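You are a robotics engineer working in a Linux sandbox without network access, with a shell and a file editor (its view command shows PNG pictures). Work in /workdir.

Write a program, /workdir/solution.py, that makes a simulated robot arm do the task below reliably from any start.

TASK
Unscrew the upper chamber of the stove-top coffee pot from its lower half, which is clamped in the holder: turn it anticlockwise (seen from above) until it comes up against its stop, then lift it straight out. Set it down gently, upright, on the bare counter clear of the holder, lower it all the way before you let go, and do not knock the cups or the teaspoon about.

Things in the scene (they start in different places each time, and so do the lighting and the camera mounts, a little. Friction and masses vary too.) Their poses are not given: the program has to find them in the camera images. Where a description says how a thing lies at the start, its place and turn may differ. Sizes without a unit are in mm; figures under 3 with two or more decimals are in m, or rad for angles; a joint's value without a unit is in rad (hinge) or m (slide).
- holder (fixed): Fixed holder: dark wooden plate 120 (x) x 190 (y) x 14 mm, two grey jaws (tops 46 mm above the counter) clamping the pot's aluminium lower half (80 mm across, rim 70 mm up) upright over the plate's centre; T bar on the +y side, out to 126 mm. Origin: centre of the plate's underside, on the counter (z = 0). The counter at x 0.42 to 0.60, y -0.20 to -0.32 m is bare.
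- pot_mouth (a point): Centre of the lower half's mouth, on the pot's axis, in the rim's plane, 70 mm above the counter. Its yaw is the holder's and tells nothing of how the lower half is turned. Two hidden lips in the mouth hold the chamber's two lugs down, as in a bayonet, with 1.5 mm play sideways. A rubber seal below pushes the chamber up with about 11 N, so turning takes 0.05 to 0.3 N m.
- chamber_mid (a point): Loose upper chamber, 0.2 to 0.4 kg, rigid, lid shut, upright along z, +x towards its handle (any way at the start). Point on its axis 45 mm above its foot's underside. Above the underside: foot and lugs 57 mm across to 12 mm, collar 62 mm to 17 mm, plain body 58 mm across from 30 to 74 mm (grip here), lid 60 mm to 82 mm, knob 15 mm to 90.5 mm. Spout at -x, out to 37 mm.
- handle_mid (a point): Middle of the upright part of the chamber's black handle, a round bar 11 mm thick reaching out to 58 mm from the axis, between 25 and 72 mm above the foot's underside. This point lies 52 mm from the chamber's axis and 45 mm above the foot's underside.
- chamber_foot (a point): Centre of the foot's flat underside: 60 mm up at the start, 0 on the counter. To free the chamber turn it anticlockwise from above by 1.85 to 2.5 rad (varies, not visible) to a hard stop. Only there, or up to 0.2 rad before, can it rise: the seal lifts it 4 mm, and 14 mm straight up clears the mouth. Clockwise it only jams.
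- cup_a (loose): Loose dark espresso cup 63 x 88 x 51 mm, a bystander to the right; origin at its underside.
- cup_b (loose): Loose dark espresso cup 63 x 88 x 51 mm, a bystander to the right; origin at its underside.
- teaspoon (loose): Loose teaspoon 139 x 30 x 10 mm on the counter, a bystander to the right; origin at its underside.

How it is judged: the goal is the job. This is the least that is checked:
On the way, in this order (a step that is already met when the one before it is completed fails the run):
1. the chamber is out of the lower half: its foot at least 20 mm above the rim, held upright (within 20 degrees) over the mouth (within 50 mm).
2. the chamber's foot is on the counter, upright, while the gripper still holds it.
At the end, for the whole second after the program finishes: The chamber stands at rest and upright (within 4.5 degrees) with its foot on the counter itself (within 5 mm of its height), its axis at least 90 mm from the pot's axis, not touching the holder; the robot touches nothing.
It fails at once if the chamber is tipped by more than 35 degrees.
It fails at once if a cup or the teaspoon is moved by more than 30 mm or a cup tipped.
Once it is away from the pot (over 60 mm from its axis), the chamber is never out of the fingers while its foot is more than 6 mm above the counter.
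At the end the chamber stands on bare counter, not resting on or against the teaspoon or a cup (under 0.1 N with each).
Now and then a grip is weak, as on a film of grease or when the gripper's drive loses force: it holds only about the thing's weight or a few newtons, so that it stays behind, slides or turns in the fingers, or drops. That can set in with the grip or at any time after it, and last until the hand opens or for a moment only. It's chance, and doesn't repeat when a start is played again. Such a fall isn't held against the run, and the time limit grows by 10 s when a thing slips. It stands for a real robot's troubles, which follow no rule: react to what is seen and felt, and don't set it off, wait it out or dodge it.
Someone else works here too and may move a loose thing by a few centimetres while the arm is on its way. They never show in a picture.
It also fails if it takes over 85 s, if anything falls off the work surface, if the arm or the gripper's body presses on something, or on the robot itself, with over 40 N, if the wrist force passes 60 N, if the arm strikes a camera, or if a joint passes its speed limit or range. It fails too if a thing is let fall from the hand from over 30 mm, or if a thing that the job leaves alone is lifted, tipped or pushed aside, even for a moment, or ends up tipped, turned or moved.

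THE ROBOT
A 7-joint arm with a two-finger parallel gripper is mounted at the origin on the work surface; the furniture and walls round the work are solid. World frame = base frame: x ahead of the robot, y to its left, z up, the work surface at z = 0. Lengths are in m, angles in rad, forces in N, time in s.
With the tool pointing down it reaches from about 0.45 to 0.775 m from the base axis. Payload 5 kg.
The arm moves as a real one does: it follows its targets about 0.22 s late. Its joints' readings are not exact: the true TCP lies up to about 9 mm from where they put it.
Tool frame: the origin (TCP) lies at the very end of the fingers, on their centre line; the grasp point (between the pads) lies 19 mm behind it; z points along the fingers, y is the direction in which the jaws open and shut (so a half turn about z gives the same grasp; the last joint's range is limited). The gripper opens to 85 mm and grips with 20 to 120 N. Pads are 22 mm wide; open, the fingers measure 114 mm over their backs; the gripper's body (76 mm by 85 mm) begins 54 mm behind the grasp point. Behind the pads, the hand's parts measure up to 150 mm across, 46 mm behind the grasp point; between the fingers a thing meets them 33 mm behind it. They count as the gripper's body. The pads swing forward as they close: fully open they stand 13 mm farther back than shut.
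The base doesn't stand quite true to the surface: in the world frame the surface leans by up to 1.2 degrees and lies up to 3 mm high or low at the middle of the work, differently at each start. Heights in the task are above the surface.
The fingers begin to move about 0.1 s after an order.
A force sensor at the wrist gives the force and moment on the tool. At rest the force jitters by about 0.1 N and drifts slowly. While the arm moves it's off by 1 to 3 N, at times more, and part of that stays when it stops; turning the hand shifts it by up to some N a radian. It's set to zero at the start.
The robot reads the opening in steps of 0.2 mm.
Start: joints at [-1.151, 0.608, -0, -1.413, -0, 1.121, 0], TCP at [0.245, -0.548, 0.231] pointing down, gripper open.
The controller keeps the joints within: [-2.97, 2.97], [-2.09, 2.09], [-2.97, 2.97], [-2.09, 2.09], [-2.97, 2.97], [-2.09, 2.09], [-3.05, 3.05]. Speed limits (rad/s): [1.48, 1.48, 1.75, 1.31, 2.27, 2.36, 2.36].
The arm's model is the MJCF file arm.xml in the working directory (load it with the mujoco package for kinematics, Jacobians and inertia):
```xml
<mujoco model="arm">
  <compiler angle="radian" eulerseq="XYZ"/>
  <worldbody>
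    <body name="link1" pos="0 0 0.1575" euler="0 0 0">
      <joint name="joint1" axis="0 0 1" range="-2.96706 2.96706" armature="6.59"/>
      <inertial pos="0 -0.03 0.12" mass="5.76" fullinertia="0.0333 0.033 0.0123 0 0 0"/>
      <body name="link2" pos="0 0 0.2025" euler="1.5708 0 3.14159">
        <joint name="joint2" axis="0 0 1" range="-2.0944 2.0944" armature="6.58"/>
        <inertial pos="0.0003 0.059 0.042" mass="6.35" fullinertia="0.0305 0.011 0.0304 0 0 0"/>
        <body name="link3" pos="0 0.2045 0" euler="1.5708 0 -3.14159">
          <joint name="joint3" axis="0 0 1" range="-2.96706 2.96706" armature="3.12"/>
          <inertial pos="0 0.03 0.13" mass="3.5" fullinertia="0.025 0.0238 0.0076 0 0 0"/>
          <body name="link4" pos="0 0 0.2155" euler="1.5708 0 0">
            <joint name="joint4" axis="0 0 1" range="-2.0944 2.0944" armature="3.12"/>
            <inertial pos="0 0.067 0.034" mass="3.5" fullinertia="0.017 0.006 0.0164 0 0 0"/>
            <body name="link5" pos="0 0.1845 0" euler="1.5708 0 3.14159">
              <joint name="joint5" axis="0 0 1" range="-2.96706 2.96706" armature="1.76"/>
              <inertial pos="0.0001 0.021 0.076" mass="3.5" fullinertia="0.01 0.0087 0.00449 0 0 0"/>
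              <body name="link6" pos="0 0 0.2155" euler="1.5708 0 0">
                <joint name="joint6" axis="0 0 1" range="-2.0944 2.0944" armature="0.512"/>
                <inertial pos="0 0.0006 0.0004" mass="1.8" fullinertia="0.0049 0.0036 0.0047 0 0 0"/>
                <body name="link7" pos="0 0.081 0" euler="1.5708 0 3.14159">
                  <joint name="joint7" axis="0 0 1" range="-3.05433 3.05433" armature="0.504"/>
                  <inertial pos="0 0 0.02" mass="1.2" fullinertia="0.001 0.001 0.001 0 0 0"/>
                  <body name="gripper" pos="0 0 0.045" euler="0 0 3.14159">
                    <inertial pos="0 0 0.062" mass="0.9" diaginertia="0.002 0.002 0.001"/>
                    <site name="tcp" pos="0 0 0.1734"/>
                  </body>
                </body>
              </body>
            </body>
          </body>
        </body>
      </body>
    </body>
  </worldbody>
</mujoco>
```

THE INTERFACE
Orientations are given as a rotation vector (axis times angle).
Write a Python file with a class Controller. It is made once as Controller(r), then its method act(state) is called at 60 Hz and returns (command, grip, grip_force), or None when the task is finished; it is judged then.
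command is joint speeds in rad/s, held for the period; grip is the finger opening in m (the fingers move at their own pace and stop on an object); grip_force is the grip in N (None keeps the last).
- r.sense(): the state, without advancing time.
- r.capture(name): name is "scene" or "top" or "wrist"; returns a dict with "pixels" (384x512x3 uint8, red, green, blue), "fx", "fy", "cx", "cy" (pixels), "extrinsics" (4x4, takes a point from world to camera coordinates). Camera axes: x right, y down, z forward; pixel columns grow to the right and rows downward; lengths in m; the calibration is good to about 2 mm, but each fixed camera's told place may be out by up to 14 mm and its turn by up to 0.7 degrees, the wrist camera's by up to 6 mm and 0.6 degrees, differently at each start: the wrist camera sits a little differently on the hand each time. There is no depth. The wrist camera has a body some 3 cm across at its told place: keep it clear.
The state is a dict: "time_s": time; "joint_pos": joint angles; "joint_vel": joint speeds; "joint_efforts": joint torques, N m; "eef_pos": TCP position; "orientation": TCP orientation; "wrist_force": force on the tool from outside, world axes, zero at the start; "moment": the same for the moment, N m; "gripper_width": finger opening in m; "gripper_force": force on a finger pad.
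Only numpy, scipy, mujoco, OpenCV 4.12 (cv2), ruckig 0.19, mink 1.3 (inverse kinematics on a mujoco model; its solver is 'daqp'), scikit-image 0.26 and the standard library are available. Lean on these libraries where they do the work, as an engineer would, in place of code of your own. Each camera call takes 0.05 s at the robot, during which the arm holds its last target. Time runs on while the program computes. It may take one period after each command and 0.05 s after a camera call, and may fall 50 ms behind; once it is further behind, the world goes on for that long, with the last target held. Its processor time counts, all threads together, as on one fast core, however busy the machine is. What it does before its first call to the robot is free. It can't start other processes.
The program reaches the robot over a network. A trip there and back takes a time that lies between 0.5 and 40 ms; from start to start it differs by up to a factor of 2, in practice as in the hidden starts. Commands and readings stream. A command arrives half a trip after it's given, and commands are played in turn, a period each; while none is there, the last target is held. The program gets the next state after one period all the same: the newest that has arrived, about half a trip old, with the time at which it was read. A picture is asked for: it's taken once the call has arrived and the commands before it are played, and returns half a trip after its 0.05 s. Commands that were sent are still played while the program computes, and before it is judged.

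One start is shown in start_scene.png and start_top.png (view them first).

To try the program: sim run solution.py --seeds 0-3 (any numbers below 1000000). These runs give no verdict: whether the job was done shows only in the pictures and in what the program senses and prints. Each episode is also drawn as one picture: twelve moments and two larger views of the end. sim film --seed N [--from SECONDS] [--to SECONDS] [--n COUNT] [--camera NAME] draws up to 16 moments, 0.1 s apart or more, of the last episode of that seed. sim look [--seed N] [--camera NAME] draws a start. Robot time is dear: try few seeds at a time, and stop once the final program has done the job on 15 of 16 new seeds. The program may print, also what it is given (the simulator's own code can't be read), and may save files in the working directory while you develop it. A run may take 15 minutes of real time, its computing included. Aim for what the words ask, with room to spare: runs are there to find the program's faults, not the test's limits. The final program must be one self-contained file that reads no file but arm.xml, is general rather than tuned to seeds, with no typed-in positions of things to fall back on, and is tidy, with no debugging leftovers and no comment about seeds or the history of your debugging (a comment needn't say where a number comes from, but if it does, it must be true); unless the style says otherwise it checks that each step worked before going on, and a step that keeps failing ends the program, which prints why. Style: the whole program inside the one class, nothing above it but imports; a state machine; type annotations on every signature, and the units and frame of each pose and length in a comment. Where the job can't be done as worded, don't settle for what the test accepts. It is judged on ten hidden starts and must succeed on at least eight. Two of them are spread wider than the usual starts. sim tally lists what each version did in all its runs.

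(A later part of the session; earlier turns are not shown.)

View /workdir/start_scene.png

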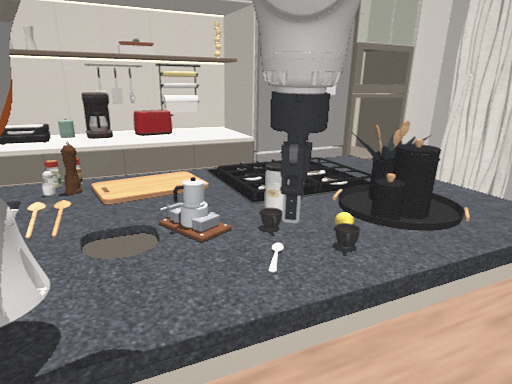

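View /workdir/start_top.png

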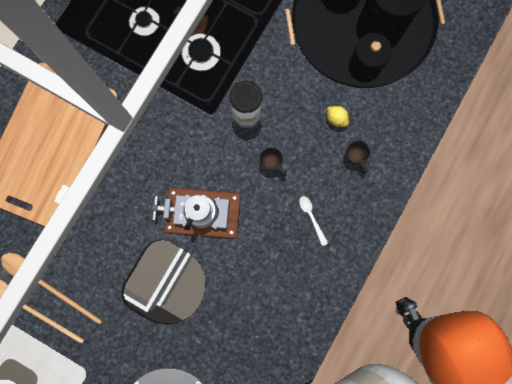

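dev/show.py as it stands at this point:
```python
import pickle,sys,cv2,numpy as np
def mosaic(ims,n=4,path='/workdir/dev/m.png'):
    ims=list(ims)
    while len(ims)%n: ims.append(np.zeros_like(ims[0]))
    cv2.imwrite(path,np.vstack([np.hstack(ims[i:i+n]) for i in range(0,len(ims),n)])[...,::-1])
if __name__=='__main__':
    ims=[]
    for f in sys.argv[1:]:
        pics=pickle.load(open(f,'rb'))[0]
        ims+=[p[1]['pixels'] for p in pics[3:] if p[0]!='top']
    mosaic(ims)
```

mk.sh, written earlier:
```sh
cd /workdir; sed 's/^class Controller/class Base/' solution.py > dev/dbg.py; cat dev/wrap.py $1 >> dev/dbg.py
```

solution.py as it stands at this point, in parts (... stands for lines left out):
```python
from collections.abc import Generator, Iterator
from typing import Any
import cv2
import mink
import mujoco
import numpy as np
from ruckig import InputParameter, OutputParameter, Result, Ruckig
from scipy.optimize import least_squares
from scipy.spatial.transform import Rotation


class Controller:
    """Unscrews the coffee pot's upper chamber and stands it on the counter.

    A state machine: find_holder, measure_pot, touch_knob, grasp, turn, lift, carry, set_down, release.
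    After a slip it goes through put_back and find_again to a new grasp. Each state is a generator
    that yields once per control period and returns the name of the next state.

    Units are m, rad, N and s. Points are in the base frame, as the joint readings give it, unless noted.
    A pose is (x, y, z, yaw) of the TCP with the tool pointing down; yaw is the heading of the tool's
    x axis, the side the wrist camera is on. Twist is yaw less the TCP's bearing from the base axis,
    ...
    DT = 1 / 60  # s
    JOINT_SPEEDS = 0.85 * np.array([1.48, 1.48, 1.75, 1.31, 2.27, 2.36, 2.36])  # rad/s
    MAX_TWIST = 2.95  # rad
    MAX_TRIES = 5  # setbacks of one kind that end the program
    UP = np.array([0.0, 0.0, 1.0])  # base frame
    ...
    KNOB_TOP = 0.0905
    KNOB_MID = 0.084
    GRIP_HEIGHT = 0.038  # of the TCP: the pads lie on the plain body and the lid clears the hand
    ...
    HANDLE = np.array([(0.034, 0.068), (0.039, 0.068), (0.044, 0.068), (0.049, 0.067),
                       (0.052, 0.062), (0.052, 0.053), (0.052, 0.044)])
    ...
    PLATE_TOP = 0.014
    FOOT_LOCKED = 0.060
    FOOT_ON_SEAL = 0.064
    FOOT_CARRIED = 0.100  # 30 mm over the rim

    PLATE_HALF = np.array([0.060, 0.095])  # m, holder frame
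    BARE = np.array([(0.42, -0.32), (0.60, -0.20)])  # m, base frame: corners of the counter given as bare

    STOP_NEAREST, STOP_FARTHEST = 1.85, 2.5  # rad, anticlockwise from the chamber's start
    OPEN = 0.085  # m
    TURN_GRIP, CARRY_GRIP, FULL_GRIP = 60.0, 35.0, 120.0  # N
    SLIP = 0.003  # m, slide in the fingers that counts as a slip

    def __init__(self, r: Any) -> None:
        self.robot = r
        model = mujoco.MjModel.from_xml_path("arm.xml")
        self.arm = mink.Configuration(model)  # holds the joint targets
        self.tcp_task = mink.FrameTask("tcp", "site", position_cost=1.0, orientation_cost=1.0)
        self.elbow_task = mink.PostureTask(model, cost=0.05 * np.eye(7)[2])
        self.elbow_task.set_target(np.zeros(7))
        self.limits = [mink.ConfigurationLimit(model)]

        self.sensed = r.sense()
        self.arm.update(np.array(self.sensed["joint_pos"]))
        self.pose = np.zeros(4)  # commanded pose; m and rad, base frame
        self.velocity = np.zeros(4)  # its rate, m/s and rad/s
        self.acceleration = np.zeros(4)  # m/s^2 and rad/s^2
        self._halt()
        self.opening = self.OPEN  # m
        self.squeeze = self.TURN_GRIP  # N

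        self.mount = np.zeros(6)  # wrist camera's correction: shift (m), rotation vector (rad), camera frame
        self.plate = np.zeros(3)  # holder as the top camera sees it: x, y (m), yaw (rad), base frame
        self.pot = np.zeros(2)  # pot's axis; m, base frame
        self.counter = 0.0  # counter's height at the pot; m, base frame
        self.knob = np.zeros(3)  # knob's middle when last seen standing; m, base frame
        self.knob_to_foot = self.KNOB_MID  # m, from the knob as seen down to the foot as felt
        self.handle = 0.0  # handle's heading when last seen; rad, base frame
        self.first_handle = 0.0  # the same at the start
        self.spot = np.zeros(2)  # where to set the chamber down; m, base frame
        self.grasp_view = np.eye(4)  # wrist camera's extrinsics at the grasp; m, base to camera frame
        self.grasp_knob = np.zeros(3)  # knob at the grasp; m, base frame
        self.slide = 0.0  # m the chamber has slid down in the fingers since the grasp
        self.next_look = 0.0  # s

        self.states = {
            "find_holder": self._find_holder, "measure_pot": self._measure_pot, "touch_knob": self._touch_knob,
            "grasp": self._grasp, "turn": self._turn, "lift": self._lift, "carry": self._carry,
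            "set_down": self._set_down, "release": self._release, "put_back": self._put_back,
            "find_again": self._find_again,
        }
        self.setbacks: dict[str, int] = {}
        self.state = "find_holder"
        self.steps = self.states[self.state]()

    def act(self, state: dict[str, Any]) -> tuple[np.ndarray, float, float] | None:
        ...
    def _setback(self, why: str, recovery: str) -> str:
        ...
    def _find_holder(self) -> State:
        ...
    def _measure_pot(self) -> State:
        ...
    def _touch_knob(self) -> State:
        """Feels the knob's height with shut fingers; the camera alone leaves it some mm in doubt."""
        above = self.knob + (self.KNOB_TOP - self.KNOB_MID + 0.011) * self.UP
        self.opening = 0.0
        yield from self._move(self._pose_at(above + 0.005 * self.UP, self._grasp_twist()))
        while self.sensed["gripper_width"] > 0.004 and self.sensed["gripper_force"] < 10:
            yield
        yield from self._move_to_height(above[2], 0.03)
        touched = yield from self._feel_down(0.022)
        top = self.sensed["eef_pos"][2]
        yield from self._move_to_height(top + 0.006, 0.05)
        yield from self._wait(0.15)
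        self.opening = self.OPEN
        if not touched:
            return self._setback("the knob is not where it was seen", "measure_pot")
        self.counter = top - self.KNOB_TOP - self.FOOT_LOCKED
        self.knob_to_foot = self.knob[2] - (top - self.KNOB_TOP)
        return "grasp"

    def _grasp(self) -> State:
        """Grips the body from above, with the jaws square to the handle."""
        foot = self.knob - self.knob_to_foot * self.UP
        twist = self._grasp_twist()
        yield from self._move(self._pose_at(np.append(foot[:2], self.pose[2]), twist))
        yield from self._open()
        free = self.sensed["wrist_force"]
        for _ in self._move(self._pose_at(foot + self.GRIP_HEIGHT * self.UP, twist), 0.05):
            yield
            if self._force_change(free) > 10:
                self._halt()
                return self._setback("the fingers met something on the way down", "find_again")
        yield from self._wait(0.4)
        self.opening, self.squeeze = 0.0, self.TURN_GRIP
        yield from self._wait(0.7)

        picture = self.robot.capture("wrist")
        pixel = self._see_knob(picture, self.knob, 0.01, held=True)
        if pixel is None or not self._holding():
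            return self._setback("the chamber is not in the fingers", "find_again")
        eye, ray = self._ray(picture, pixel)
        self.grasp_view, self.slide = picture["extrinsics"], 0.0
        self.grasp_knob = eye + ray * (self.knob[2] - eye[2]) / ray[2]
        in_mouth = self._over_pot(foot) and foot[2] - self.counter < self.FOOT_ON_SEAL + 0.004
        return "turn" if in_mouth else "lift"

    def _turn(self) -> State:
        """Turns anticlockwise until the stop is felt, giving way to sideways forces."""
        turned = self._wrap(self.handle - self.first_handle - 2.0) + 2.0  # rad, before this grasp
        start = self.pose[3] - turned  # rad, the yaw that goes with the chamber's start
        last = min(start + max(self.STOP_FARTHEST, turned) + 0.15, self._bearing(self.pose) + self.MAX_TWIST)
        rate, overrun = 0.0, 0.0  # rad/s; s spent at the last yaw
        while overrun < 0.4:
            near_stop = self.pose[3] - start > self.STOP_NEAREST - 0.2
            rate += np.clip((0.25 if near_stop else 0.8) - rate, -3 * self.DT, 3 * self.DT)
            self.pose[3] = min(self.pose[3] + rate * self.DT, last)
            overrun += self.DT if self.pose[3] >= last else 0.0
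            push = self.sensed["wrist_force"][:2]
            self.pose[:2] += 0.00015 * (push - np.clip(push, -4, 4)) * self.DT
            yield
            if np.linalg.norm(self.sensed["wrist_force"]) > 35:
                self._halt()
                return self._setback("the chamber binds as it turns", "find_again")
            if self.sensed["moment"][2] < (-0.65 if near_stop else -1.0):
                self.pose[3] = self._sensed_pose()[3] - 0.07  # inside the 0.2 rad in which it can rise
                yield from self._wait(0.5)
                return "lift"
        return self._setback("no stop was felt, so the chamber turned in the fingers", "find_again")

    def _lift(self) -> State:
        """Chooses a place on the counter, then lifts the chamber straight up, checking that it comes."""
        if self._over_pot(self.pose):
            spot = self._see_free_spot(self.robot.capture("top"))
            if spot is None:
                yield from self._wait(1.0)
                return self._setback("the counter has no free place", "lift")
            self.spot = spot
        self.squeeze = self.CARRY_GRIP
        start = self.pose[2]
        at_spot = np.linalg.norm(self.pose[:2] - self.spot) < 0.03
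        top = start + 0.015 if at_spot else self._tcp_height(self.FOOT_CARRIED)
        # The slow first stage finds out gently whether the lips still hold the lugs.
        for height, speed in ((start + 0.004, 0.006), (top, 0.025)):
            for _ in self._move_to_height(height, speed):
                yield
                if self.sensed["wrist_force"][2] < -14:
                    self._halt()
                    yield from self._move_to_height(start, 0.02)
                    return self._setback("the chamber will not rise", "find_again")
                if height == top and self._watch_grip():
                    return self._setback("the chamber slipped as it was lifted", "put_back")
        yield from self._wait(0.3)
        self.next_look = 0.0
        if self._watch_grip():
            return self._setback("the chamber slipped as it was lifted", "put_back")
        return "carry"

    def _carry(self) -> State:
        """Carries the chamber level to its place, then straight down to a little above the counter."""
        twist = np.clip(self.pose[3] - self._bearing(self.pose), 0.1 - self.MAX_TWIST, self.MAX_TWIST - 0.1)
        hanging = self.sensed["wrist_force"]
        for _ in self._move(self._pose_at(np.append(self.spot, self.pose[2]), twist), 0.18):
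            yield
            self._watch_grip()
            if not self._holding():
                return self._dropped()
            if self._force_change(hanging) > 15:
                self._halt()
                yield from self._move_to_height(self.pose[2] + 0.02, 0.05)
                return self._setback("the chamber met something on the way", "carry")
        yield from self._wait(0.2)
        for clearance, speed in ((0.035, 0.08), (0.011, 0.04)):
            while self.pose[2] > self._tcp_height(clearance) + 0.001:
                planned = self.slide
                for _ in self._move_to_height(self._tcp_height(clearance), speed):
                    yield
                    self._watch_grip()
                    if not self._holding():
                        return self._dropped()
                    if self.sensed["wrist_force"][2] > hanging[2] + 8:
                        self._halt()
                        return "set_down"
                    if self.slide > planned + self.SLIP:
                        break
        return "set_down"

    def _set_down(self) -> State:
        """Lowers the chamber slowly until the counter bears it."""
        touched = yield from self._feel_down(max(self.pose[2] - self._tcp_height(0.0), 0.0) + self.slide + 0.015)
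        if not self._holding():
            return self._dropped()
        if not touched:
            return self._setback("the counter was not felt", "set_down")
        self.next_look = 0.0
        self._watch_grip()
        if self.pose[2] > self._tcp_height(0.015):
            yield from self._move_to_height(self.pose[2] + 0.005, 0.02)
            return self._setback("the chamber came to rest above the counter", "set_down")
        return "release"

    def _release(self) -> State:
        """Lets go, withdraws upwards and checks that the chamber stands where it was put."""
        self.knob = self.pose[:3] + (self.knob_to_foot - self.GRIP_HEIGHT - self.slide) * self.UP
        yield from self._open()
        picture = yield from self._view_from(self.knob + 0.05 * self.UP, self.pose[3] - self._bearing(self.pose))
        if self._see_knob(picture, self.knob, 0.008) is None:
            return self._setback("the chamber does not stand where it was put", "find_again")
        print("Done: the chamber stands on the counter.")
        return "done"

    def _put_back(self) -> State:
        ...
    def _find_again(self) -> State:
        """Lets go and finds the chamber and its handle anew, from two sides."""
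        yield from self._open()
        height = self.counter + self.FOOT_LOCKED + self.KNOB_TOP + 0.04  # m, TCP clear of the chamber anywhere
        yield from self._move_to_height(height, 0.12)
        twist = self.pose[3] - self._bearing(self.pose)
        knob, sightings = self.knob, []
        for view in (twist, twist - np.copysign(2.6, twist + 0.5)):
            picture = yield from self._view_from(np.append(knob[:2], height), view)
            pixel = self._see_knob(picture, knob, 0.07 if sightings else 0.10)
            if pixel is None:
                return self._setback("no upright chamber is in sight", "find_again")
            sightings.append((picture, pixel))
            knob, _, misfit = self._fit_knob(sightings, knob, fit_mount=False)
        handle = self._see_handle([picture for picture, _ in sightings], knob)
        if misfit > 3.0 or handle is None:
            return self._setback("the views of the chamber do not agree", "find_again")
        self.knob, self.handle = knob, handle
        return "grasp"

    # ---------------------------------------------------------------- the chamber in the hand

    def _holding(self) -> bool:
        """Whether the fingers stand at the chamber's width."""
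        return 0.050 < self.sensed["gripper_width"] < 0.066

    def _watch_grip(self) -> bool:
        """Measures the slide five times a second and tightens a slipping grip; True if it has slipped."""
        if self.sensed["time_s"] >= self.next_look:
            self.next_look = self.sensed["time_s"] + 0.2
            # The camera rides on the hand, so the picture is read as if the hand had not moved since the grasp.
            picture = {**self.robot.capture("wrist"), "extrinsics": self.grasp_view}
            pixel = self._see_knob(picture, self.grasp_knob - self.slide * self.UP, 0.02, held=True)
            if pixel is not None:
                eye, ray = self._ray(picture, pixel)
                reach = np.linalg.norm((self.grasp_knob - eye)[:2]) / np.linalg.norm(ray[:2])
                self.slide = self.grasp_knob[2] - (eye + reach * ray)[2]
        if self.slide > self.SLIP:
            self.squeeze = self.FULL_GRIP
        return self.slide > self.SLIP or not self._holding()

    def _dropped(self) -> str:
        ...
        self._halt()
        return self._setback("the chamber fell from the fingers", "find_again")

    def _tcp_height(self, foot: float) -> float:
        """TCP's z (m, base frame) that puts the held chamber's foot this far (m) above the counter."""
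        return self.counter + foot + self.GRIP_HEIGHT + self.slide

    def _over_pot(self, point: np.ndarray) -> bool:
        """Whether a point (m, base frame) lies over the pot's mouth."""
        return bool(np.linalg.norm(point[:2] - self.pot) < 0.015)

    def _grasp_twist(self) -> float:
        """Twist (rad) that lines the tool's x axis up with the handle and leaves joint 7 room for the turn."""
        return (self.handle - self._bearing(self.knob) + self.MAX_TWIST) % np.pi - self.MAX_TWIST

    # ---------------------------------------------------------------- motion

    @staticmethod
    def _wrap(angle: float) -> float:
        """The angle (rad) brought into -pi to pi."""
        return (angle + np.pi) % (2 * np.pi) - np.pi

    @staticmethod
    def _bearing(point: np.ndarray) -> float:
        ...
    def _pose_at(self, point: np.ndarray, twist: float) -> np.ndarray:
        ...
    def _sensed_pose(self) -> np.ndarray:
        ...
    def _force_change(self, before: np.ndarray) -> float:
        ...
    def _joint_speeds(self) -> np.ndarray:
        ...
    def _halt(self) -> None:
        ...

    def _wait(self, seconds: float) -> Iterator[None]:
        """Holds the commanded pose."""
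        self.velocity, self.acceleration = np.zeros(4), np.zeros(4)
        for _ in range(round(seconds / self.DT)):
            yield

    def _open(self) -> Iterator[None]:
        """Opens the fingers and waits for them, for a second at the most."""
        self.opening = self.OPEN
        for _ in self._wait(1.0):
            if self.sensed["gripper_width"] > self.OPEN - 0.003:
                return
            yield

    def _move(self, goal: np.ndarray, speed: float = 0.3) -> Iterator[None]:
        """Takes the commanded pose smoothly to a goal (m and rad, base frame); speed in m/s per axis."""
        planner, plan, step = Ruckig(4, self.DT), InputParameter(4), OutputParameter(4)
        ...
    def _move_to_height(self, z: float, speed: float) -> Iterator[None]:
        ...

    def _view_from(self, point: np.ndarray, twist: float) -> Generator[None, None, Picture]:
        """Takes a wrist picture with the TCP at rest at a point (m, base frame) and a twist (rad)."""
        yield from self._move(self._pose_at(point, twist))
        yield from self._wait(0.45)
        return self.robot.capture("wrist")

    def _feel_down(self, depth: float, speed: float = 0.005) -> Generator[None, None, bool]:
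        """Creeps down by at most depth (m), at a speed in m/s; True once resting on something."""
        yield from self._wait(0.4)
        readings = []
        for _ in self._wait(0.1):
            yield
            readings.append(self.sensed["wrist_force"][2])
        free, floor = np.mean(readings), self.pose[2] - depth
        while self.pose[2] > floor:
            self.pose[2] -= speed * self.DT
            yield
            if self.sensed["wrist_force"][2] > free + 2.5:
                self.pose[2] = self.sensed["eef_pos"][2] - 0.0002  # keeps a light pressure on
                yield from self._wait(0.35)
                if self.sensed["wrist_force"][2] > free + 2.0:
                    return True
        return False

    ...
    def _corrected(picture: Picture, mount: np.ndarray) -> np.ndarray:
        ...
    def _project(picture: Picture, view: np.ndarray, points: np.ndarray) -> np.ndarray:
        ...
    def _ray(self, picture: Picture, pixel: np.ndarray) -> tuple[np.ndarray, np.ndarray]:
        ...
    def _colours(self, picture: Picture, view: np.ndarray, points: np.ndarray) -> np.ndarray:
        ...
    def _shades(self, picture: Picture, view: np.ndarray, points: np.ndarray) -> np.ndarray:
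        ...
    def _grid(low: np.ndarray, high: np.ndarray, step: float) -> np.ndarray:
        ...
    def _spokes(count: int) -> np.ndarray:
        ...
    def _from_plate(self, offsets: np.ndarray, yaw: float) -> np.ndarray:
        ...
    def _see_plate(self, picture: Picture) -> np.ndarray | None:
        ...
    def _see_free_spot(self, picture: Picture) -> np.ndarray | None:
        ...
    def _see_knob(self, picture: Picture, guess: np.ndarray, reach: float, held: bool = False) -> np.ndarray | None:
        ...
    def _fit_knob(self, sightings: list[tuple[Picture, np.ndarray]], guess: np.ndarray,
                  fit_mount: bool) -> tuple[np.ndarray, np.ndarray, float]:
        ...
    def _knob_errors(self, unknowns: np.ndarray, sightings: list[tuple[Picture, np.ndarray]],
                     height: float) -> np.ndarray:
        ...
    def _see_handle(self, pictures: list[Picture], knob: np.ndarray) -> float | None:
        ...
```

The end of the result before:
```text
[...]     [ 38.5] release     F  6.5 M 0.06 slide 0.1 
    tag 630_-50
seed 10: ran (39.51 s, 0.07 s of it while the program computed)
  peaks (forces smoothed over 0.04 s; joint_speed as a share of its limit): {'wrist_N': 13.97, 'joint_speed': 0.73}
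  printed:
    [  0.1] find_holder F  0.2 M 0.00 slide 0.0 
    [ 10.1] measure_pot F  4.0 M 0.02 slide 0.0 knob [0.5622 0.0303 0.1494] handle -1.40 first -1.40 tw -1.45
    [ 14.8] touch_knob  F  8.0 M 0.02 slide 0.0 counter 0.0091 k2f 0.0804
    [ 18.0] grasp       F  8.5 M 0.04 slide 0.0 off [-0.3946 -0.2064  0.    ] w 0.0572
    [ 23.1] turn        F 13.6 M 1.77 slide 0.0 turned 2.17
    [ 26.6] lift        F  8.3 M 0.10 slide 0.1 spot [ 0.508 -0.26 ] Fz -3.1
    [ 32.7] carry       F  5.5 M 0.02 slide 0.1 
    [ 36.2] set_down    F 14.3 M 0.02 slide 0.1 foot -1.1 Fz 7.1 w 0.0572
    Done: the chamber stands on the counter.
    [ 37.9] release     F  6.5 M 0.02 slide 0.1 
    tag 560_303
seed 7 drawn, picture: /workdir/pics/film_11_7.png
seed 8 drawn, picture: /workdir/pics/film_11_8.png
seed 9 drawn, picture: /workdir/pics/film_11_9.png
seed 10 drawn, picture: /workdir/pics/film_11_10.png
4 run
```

```bash
cd /workdir; cat > dev/d.py <<'E'
import pickle,sys,numpy as np
from show import mosaic
np.set_printoptions(precision=2,suppress=True,linewidth=160)
pics,log=pickle.load(open(f'/workdir/dev/run_{sys.argv[1]}.pkl','rb')); a,b,n=float(sys.argv[2]),float(sys.argv[3]),int(sys.argv[4])
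for st,pose,ph,sl in [l for l in log if a<=l[0]['time_s']<=b][::n]:
    print(f"{st['time_s']:.2f} {ph:8}",st['eef_pos']*1e3,f"zc {pose[2]*1e3:.1f} q7 {st['joint_pos'][6]:.3f}",st['wrist_force'],st['moment'],f"{st['gripper_width']*1e3:.1f} {st['gripper_force']:.0f} sl {sl*1e3:.1f}")
P=[p for p in pics if a<=p[2]['time_s']<=b]; P=P[::max(1,-(-len(P)//12))]
print([(round(p[2]['time_s'],1),p[3]) for p in P])
if P: mosaic([p[1]['pixels'] for p in P])
E
python dev/d.py 595_863 17.8 27 12
```

View /workdir/dev/m.png

View /workdir/pics/film_11_7.png

```text
17.80 grasp    [596.49  86.33 112.31] zc 110.4 q7 1.575 [ 0.12  0.15 -0.38] [ 0.02 -0.02  0.  ] 84.9 0 sl 0.0
18.00 grasp    [596.52  86.35 110.69] zc 110.4 q7 1.575 [ 0.14 -0.01  0.29] [ 0.01 -0.01 -0.  ] 84.9 0 sl 0.0
18.20 grasp    [596.55  86.36 110.43] zc 110.4 q7 1.575 [ 0.03 -0.01  0.02] [ 0.   -0.02  0.01] 83.6 0 sl 0.0
18.40 grasp    [596.84  86.39 110.51] zc 110.4 q7 1.575 [ 5.28  0.68 10.21] [ 0.16 -1.21 -0.01] 57.2 62 sl 0.0
18.60 grasp    [596.96  86.4  110.75] zc 110.4 q7 1.575 [ 1.06 -0.06  8.61] [ 0.06 -0.41 -0.  ] 57.2 62 sl 0.0
18.87 turn     [597.12  86.43 110.66] zc 110.4 q7 1.575 [4.   0.48 3.46] [ 0.17 -1.2   0.02] 57.2 64 sl 0.0
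19.07 turn     [597.08  86.4  110.59] zc 110.4 q7 1.565 [4.07 0.23 1.27] [ 0.12 -1.14 -0.09] 57.6 47 sl 0.0
19.27 turn     [597.    86.44 110.54] zc 110.4 q7 1.486 [3.29 0.26 1.16] [ 0.24 -1.09 -0.04] 57.4 42 sl 0.0
19.47 turn     [596.81  86.39 110.5 ] zc 110.4 q7 1.345 [ 0.38 -0.45  1.41] [ 0.1  -0.49 -0.09] 57.4 37 sl 0.0
19.67 turn     [596.76  86.27 110.49] zc 110.4 q7 1.188 [ 1.16 -1.37  1.12] [-0.09 -0.38 -0.1 ] 57.2 47 sl 0.0
19.87 turn     [596.74  86.24 110.47] zc 110.4 q7 1.028 [ 1.36 -0.29  1.55] [-0.11 -0.35 -0.1 ] 57.2 47 sl 0.0
20.07 turn     [596.75  86.25 110.48] zc 110.4 q7 0.868 [ 1.16 -0.68  1.48] [-0.1  -0.34 -0.1 ] 57.2 47 sl 0.0
20.27 turn     [596.75  86.26 110.48] zc 110.4 q7 0.708 [ 1.02 -0.08  2.07] [-0.07 -0.32 -0.1 ] 57.2 47 sl 0.0
20.47 turn     [596.75  86.27 110.48] zc 110.4 q7 0.548 [ 0.71 -0.91  1.59] [-0.04 -0.31 -0.11] 57.2 47 sl 0.0
20.67 turn     [596.75  86.28 110.48] zc 110.4 q7 0.388 [ 1.25 -0.72  1.82] [-0.01 -0.29 -0.1 ] 57.2 47 sl 0.0
20.87 turn     [596.72  86.32 110.47] zc 110.4 q7 0.228 [ 0.78 -0.41  1.89] [ 0.01 -0.23 -0.11] 57.2 47 sl 0.0
21.07 turn     [596.72  86.33 110.48] zc 110.4 q7 0.068 [ 1.24 -0.71  1.05] [ 0.04 -0.15 -0.11] 57.2 47 sl 0.0
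21.27 turn     [596.65  86.34 110.44] zc 110.4 q7 -0.082 [ 0.34 -0.13  0.43] [ 0.01 -0.07 -0.12] 57.2 47 sl 0.0
21.47 turn     [596.62  86.33 110.41] zc 110.4 q7 -0.173 [-0.6  -0.03  0.97] [-0.01 -0.07 -0.13] 57.2 47 sl 0.0
21.67 turn     [596.63  86.32 110.41] zc 110.4 q7 -0.231 [ 0.64 -0.15  0.84] [-0.03 -0.08 -0.12] 57.2 47 sl 0.0
21.87 turn     [596.62  86.32 110.42] zc 110.4 q7 -0.283 [ 0.17 -0.2   0.78] [-0.06 -0.09 -0.12] 57.2 47 sl 0.0
22.07 turn     [596.61  86.33 110.4 ] zc 110.4 q7 -0.333 [-0.33 -0.54  0.61] [-0.09 -0.1  -0.12] 57.2 47 sl 0.0
22.27 turn     [596.64  86.3  110.42] zc 110.4 q7 -0.383 [-0.2  -0.74  0.3 ] [-0.11 -0.12 -0.12] 57.2 47 sl 0.0
22.47 turn     [596.62  86.32 110.41] zc 110.4 q7 -0.433 [-0.09 -0.45  0.18] [-0.14 -0.12 -0.11] 57.2 47 sl 0.0
22.67 turn     [596.61  86.3  110.4 ] zc 110.4 q7 -0.483 [ 0.05 -0.6   0.36] [-0.13 -0.1  -0.09] 57.2 47 sl 0.0
22.87 turn     [596.63  86.31 110.42] zc 110.4 q7 -0.533 [-0.42  0.51  1.24] [-0.15 -0.1  -0.1 ] 57.2 48 sl 0.0
23.07 turn     [596.65  86.3  110.45] zc 110.4 q7 -0.583 [-0.43 -0.15  2.17] [-0.14 -0.1  -0.08] 57.2 48 sl 0.0
23.27 turn     [596.76  86.32 110.56] zc 110.4 q7 -0.633 [-0.07 -0.68  5.02] [-0.19 -0.14 -0.07] 57.2 49 sl 0.0
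23.47 turn     [596.52  86.35 110.31] zc 110.4 q7 -0.683 [-0.74  0.29 -2.68] [ 0.01 -0.    0.01] 57.0 42 sl 0.0
23.67 turn     [596.48  86.32 110.28] zc 110.4 q7 -0.733 [-0.29 -0.72 -1.52] [ 0.01 -0.01  0.01] 57.0 47 sl 0.0
23.87 turn     [596.49  86.32 110.29] zc 110.4 q7 -0.783 [-0.42 -0.14 -1.87] [-0.03 -0.01  0.01] 57.0 47 sl 0.0
24.07 turn     [596.53  86.32 110.32] zc 110.4 q7 -0.833 [-0.2  -0.87 -1.79] [-0.04 -0.03 -0.  ] 57.0 47 sl 0.0
24.27 turn     [596.59  86.29 110.35] zc 110.4 q7 -0.883 [0.27 0.09 0.46] [-0.06 -0.1  -0.27] 57.0 52 sl 0.0
24.47 turn     [596.62  86.33 110.41] zc 110.4 q7 -0.933 [-0.46 -0.88  1.03] [-0.05 -0.1  -0.35] 57.0 63 sl 0.0
24.67 turn     [596.63  86.31 110.4 ] zc 110.4 q7 -0.983 [-0.6  -0.64  0.48] [-0.06 -0.12 -0.23] 57.4 47 sl 0.0
24.87 turn     [596.63  86.31 110.39] zc 110.4 q7 -1.033 [-0.37 -0.1   0.56] [-0.06 -0.14 -0.16] 57.6 47 sl 0.0
25.07 turn     [596.65  86.3  110.45] zc 110.4 q7 -1.066 [-0.73 -0.79  1.5 ] [-0.09 -0.09 -0.62] 57.2 63 sl 0.0
25.27 turn     [596.67  86.35 110.45] zc 110.4 q7 -1.044 [-0.68  0.53  1.78] [ 0.15 -0.15  0.03] 57.2 63 sl 0.0
25.47 turn     [596.67  86.46 110.45] zc 110.4 q7 -1.007 [0.25 0.97 1.33] [ 0.29 -0.17  0.04] 57.2 63 sl 0.0
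25.73 lift     [596.66  86.49 110.45] zc 110.7 q7 -0.998 [0.05 0.97 1.47] [ 0.31 -0.19  0.04] 57.2 63 sl 0.0
25.93 lift     [596.51  86.36 110.67] zc 111.9 q7 -0.997 [-0.72 -0.08 -2.27] [ 0.02 -0.01 -0.  ] 57.2 63 sl 0.0
26.13 lift     [596.51  86.34 111.65] zc 113.1 q7 -0.997 [-0.34 -0.32 -2.4 ] [ 0.01 -0.02  0.  ] 57.2 63 sl 0.0
26.33 lift     [596.5   86.32 112.82] zc 114.3 q7 -0.997 [-0.72  0.19 -2.02] [ 0.01 -0.01 -0.  ] 57.2 63 sl 0.0
26.59 lift     [596.5   86.33 114.04] zc 116.1 q7 -0.997 [-0.48  0.01 -1.98] [ 0.01 -0.02  0.  ] 57.2 63 sl -5.3
26.93 lift     [596.49  86.34 117.39] zc 121.1 q7 -0.997 [-0.08 -0.32 -2.24] [ 0.01 -0.02  0.01] 57.2 63 sl -5.2
[(18.8, 'grasp'), (25.6, 'lift'), (26.4, 'lift'), (26.6, 'lift'), (26.8, 'lift')]
```

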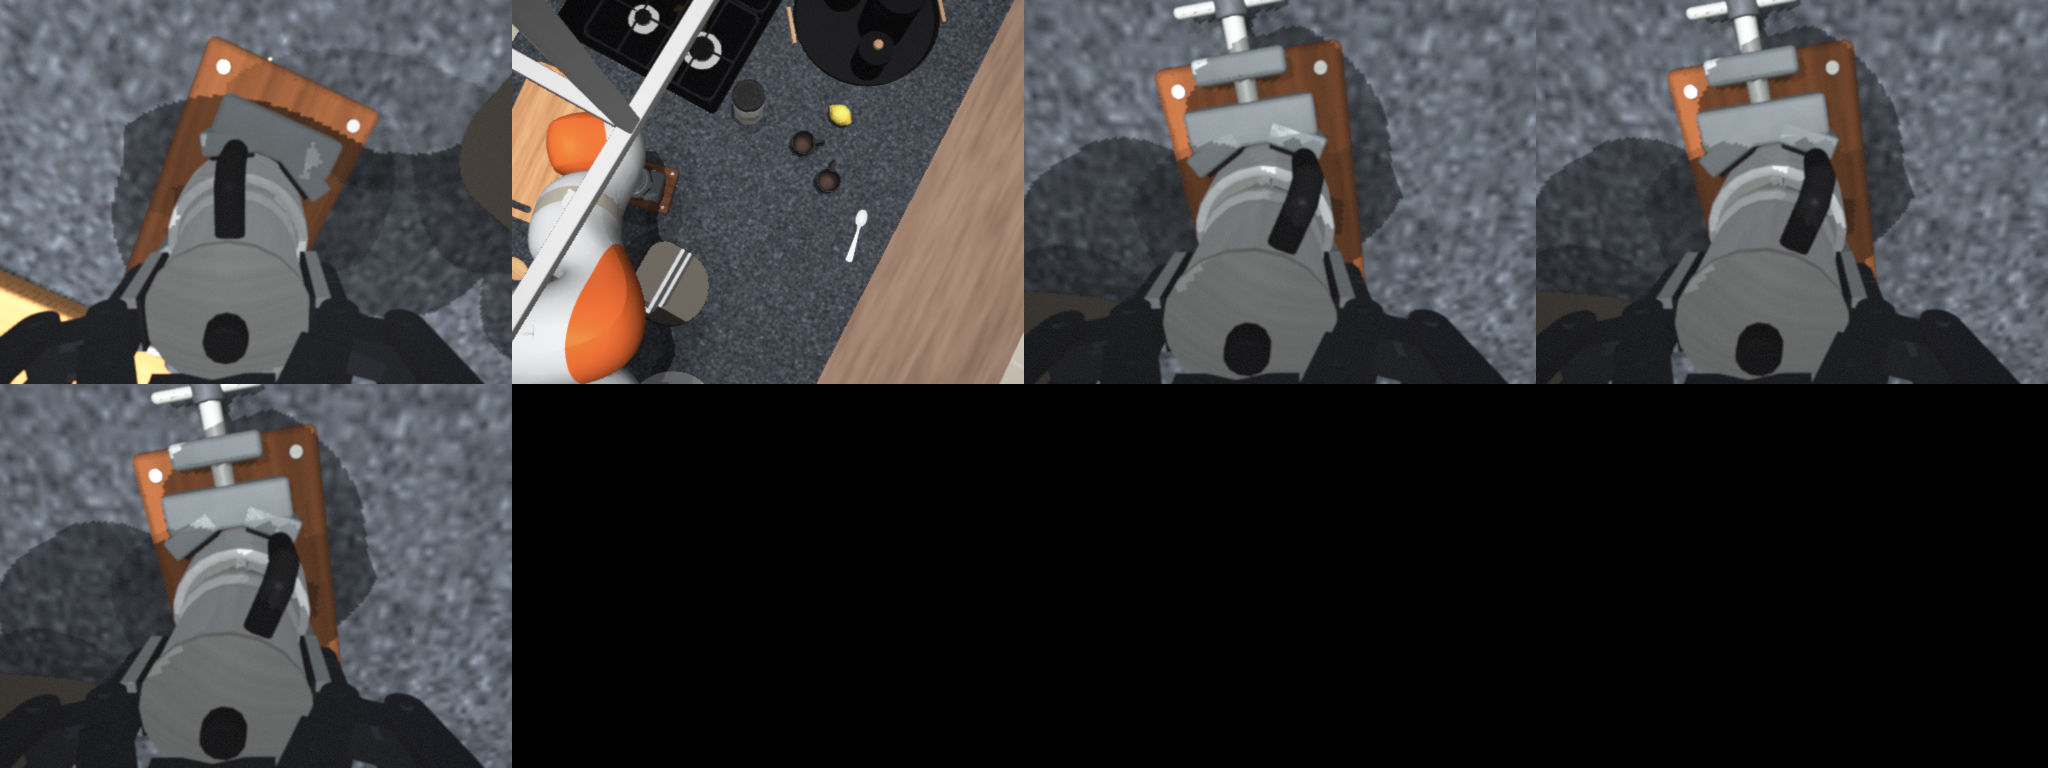

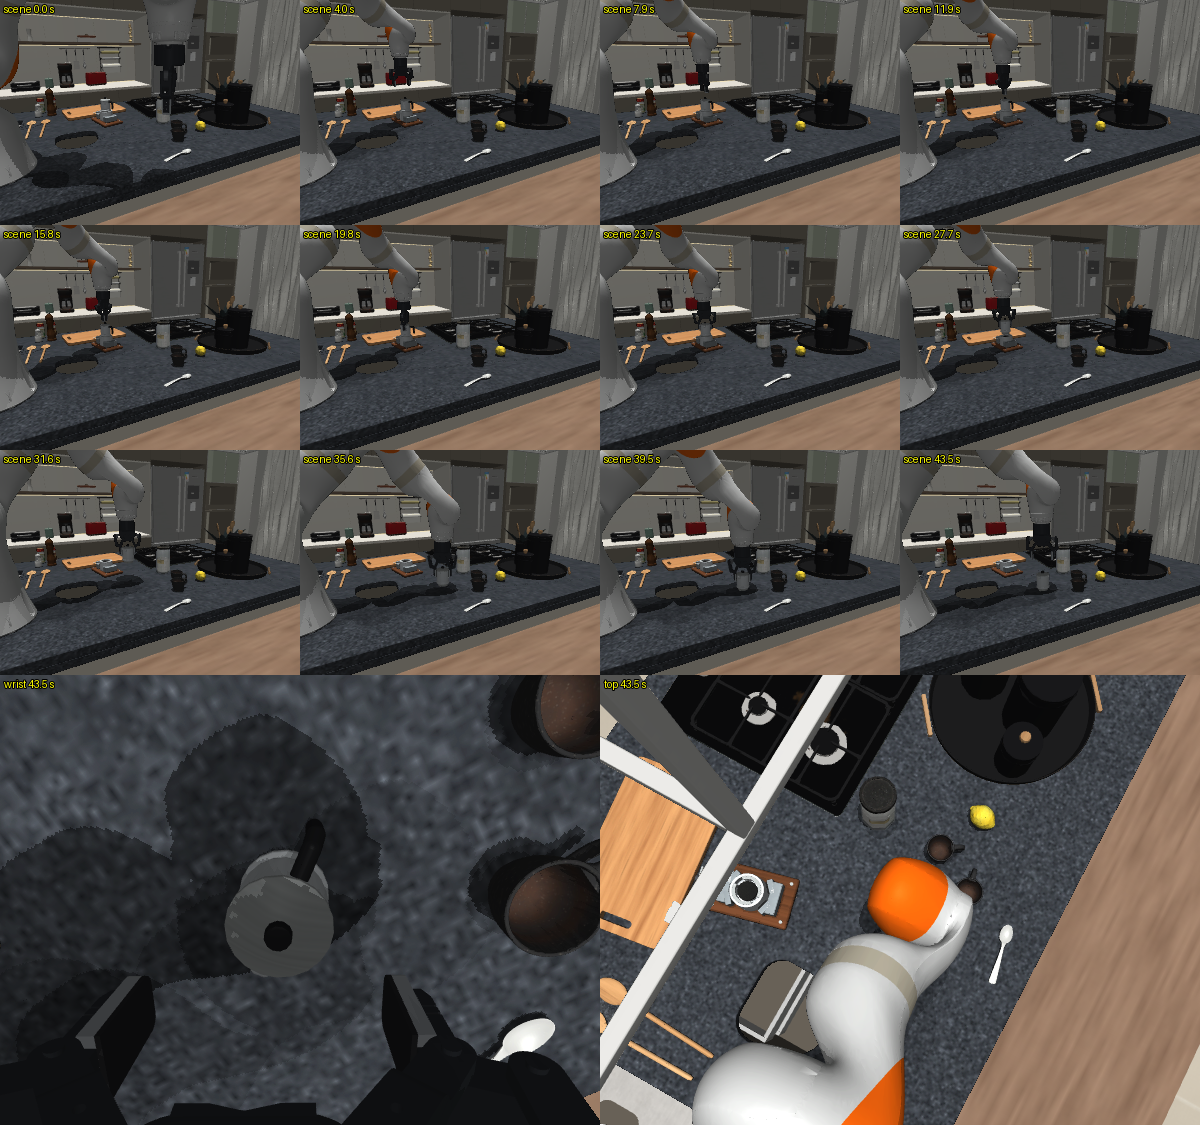

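```bash
cd /workdir; cat > dev/ed.py <<'E'
s=open('/workdir/solution.py').read()
def rep(a,b,n=1):
    global s
    assert s.count(a)==n,(a,s.count(a))
    s=s.replace(a,b)
def save(): open('/workdir/solution.py','w').write(s)
E
cat > dev/e1.py <<'E'
from ed import *
rep("TURN_GRIP, CARRY_GRIP, FULL_GRIP = 60.0, 35.0, 120.0","GRIP, FULL_GRIP = 45.0, 120.0")
rep("self.TURN_GRIP","self.GRIP",2)
rep("        self.squeeze = self.CARRY_GRIP\n","")
rep('''        while self.sensed["gripper_width"] > 0.004 and self.sensed["gripper_force"] < 10:
            yield
''','''        yield from self._move_fingers(0.0)
''')
rep('''    def _open(self) -> Iterator[None]:
        """Opens the fingers and waits for them, for a second at the most."""
        self.opening = self.OPEN
        for _ in self._wait(1.0):
            if self.sensed["gripper_width"] > self.OPEN - 0.003:
''','''    def _move_fingers(self, opening: float) -> Iterator[None]:
        """Sends the fingers to an opening (m) and waits for them, for 1.2 s at the most."""
        self.opening, self.squeeze = opening, self.GRIP
        for _ in self._wait(1.2):
            if abs(self.sensed["gripper_width"] - opening) < 0.003:
''')
rep("self._open()","self._move_fingers(self.OPEN)",3)
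rep("        self.opening, self.squeeze = 0.0, self.GRIP\n","        self.opening = 0.0\n")
rep('''                yield from self._wait(0.5)
                return "lift"
        return self._setback("no stop was felt, so the chamber turned in the fingers", "find_again")
''','''                yield from self._wait(0.5)
                if self._watch_grip(now=True):
                    return self._setback("the chamber shifted in the fingers as it was turned", "find_again")
                return "lift"
        return self._setback("no stop was felt, so the chamber turned in the fingers", "find_again")
''')
rep('''        self.next_look = 0.0
        if self._watch_grip():''','''        if self._watch_grip(now=True):''')
rep('''        self.next_look = 0.0
        self._watch_grip()
        if self.pose[2] > self._tcp_height(0.015):''','''        self._watch_grip(now=True)
        if self.pose[2] > self._tcp_height(self._counter_doubt() + 0.003):''')
rep('''        touched = yield from self._feel_down(max(self.pose[2] - self._tcp_height(0.0), 0.0) + self.slide + 0.015)
''','''        # Deep enough for the hand to come down on the lid, should the fingers only slide.
        lowest = self.counter + self.GRIP_HEIGHT - self._counter_doubt() - 0.008
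        touched = yield from self._feel_down(self.pose[2] - lowest)
''')
rep('''            return self._setback("the counter was not felt", "set_down")''','''            yield from self._move_to_height(self._tcp_height(self._counter_doubt()), 0.03)
            return self._setback("the counter was not felt", "set_down")''')
rep("((0.035, 0.08), (0.011, 0.04))","((0.035, 0.08), (self._counter_doubt(), 0.04))")
rep('''    def _watch_grip(self) -> bool:
        """Measures the slide five times a second and tightens a slipping grip; True if it has slipped."""
        if self.sensed["time_s"] >= self.next_look:''','''    def _watch_grip(self, now: bool = False) -> bool:
        """Measures the slide, five times a second or now, and tightens a slipping grip; True if it has slipped."""
        if now or self.sensed["time_s"] >= self.next_look:''')
rep("self.slide * self.UP, 0.02, held=True)","self.slide * self.UP, 0.028, held=True)")
rep("        return self.slide > self.SLIP or not self._holding()","        return abs(self.slide) > self.SLIP or not self._holding()")
rep('''    def _over_pot(self''','''    def _counter_doubt(self) -> float:
        """How far (m) the counter at the chosen place may lie from its height at the pot, given its lean."""
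        return 0.007 + np.radians(1.2) * np.linalg.norm(self.spot - self.pot)

    def _over_pot(self''')
a=s.index("        twist = self.pose[3] - self._bearing(self.pose)\n        knob, sightings"); b=s.index("    # ---------------------------------------------------------------- the chamber in the hand")
import ed
ed.s=ed.s[:ed.s.index("        twist = self.pose[3] - self._bearing(self.pose)\n        knob, sightings")]+'''        twist = self.pose[3] - self._bearing(self.pose)
        views = np.clip(self._wrap(twist + np.array([0.0, 2.1, -2.1])), -self.MAX_TWIST, self.MAX_TWIST)
        knob, sightings = self.knob, []
        for view in views[np.argsort(np.abs(views - twist))]:
            picture = yield from self._view_from(np.append(knob[:2], height), view)
            pixel = self._see_knob(picture, knob, 0.07 if sightings else 0.11)
            if pixel is None:
                continue
            sightings.append((picture, pixel))
            knob, _, misfit = self._fit_knob(sightings, knob, fit_mount=False)
            handle = self._see_handle([picture for picture, _ in sightings], knob)
            standing = -0.02 < knob[2] - self.knob_to_foot - self.counter < 0.085
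            if len(sightings) >= 2 and misfit < 3.0 and standing and handle is not None:
                self.knob, self.handle = knob, handle
                return "grasp"
        return self._setback("no upright chamber is in sight", "find_again")

'''+ed.s[ed.s.index("    # ---------------------------------------------------------------- the chamber in the hand"):]
rep("anew, from two sides.","anew, from two or three sides.")
rep('def _wrap(angle: float) -> float:','def _wrap(angle: float | np.ndarray) -> float | np.ndarray:')
rep("speed: float = 0.005","speed: float = 0.0045")
rep('[2] - 0.0002  # keeps','[2] - 0.00015  # keeps')
save()
E
cd dev; python e1.py; cd ..
cat > dev/inj.py <<'E'
    def inject(s,st,out):
        if s.state=='measure_pot' and not hasattr(s,'mode'):
            s.mode={0:'turn',1:'lift',2:'drop',3:'early'}[int(np.argmin([np.linalg.norm(s.plate[:2]-p) for p in [(.45,.14),(.63,.05),(.565,.035),(.55,-.03)]]))]; print('MODE',s.mode); s.on=False
        m=getattr(s,'mode',None)
        if m and not s.fired:
            if m=='turn' and s.state=='turn': s.on=s.fired=True
            if m=='lift' and s.state=='lift' and st['eef_pos'][2]>s._tcp_height(0.08): s.on=s.fired=True
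            if m=='drop' and s.state=='carry' and np.linalg.norm(st['eef_pos'][:2]-s.pot)>0.14: s.on=s.fired=True
            if m=='early' and s.state=='turn' and s.pose[3]-s.y0>1.0:
                s.fired=True; s.state='lift'; s.steps=s._lift()
            if s.on: s.ton=st['time_s']
        if m and s.on:
            if s.opening>0.08 or (m!='turn' and st['time_s']>s.ton+0.45): s.on=False
            else: return out[0],0.063,out[2]
        return out
E
sh dev/mk.sh dev/inj.py; sim run dev/dbg.py --seeds 1-4
```

```text
seed 1: ran (54.52 s)
  peaks (forces smoothed over 0.04 s; joint_speed as a share of its limit): {'wrist_N': 15.75, 'joint_speed': 0.73}
  printed:
    [  0.1] find_holder F  0.2 M 0.01 slide 0.0 
    MODE turn
    [ 10.5] measure_pot F  4.8 M 0.03 slide 0.0 knob [0.4661 0.1232 0.1497] handle -1.85 first -1.85 tw -2.11
    [ 15.6] touch_knob  F  7.3 M 0.01 slide 0.0 counter 0.0060 k2f 0.0837
    [ 18.8] grasp       F  9.8 M 0.02 slide 0.0 off [-0.4456 -0.1474  0.    ] w 0.0574
    25.2 s: no stop was felt, so the chamber turned in the fingers; trying again.
    [ 25.2] turn        F  8.5 M 0.14 slide 0.0 turned 2.65
    [ 29.4] find_again  F  3.0 M 0.12 slide 0.0 knob [0.4662 0.1222 0.1496] handle -0.28 first -1.85 tw -0.54
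    [ 33.9] grasp       F  8.4 M 0.02 slide 0.0 off [ 0.0122 -0.0904  0.    ] w 0.0574
    [ 36.8] turn        F 16.7 M 1.44 slide 0.0 turned 0.51
    [ 40.3] lift        F  8.2 M 0.10 slide 0.1 spot [ 0.508 -0.26 ] Fz -3.5
    [ 47.0] carry       F  5.4 M 0.02 slide 0.1 
    [ 51.2] set_down    F 11.7 M 0.04 slide 0.1 foot 0.9 Fz 6.0 w 0.0574
    Done: the chamber stands on the counter.
    [ 53.0] release     F  5.9 M 0.03 slide 0.1 
    tag 450_1232
seed 2: ran (55.9 s, 0.05 s of it while the program computed)
  peaks (forces smoothed over 0.04 s; joint_speed as a share of its limit): {'wrist_N': 11.06, 'joint_speed': 0.73}
  printed:
    [  0.1] find_holder F  0.2 M 0.01 slide 0.0 
    MODE lift
    [ 10.2] measure_pot F  3.9 M 0.02 slide 0.0 knob [0.6223 0.0424 0.1505] handle 2.34 first 2.34 tw -0.87
    [ 15.5] touch_knob  F  8.3 M 0.01 slide 0.0 counter 0.0092 k2f 0.0813
    [ 18.7] grasp       F 10.8 M 0.02 slide 0.0 off [-0.3286  0.4136  0.    ] w 0.0576
    [ 24.2] turn        F 11.7 M 1.45 slide 0.0 turned 2.26
    26.7 s: the chamber slipped as it was lifted; trying again.
    [ 26.7] lift        F  9.1 M 0.07 slide 18.7 spot [ 0.508 -0.26 ] Fz -0.8
    [ 28.2] put_back    F  9.8 M 0.03 slide 18.7 
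    [ 32.4] find_again  F  9.3 M 0.02 slide 18.7 knob [0.6225 0.0431 0.154 ] handle -1.64 first 2.34 tw -1.71
    [ 36.8] grasp       F  6.3 M 0.02 slide 18.7 off [-0.0772  1.0135  0.    ] w 0.0576
    [ 37.8] turn        F  6.3 M 1.65 slide 0.0 turned -0.02
    [ 41.2] lift        F  5.1 M 0.07 slide 0.1 spot [ 0.508 -0.26 ] Fz -2.7
    [ 47.3] carry       F  4.5 M 0.02 slide 0.1 
    [ 52.5] set_down    F 11.3 M 0.02 slide 0.0 foot -5.3 Fz 5.7 w 0.0574
    Done: the chamber stands on the counter.
    [ 54.3] release     F  5.6 M 0.01 slide 0.0 
    tag 630_424
seed 3: ran (59.92 s, 0.12 s of it while the program computed)
  peaks (forces smoothed over 0.04 s; joint_speed as a share of its limit): {'wrist_N': 11.94, 'joint_speed': 0.73}
  printed:
    [  0.1] find_holder F  0.2 M 0.01 slide 0.0 
    MODE drop
    [ 10.1] measure_pot F  4.7 M 0.02 slide 0.0 knob [0.5682 0.0452 0.1494] handle -2.97 first -2.97 tw 0.10
    [ 16.9] touch_knob  F  6.9 M 0.02 slide 0.0 counter 0.0044 k2f 0.0850
    [ 20.1] grasp       F  8.6 M 0.02 slide 0.0 off [ 0.5355 -0.2777  0.    ] w 0.0574
    [ 24.8] turn        F 12.0 M 1.58 slide 0.5 turned 2.07
    [ 28.4] lift        F  9.7 M 0.14 slide 0.6 spot [ 0.508 -0.26 ] Fz -3.8
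    30.8 s: the chamber fell from the fingers; trying again.
    [ 30.8] carry       F  5.3 M 0.01 slide 0.3 
    37.4 s: no upright chamber is in sight; trying again.
    42.6 s: no upright chamber is in sight; trying again.
    47.8 s: no upright chamber is in sight; trying again.
    53.1 s: no upright chamber is in sight; trying again.
    Giving up after 5 tries: no upright chamber is in sight.
    [ 58.3] find_again  F  6.8 M 0.02 slide 0.3 knob [ 0.5266 -0.177   0.0894] handle -2.97 first -2.97 tw -2.64
    tag 565_452
seed 4: ran (48.25 s)
  peaks (forces smoothed over 0.04 s; joint_speed as a share of its limit): {'wrist_N': 23.19, 'joint_speed': 0.73}
  printed:
    [  0.1] find_holder F  0.1 M 0.01 slide 0.0 
    MODE early
    [  9.9] measure_pot F  4.8 M 0.02 slide 0.0 knob [ 0.5644 -0.0352  0.1462] handle 2.86 first 2.86 tw -0.22
    [ 15.0] touch_knob  F  8.0 M 0.02 slide 0.0 counter 0.0079 k2f 0.0784
    [ 18.2] grasp       F  8.6 M 0.02 slide 0.0 off [ 0.4733 -0.4654  0.    ] w 0.0574
    [ 19.6] turn        F  8.8 M 0.10 slide 0.0 turned 1.01
    20.3 s: the chamber will not rise; trying again.
    [ 20.3] lift        F 25.6 M 0.18 slide 0.0 spot [ 0.508 -0.248] Fz -11.8
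    [ 24.6] find_again  F 10.4 M 0.07 slide 0.0 knob [ 0.5646 -0.0356  0.1461] handle -2.44 first 2.86 tw -2.38
    [ 29.1] grasp       F  8.9 M 0.02 slide 0.0 off [-0.5007  0.3941  0.    ] w 0.0574
    [ 32.6] turn        F 10.5 M 1.70 slide 0.0 turned 1.10
    [ 36.2] lift        F  8.1 M 0.08 slide 0.1 spot [ 0.508 -0.248] Fz -3.1
    [ 41.7] carry       F  5.8 M 0.01 slide 0.1 
    [ 45.0] set_down    F 11.7 M 0.05 slide 0.1 foot 1.5 Fz 5.6 w 0.0574
    Done: the chamber stands on the counter.
    [ 46.7] release     F  5.5 M 0.03 slide 0.0 
    tag 550_-352
seed 1 drawn, picture: /workdir/pics/film_15_1.png
seed 2 drawn, picture: /workdir/pics/film_15_2.png
seed 3 drawn, picture: /workdir/pics/film_15_3.png
seed 4 drawn, picture: /workdir/pics/film_15_4.png
4 run
```

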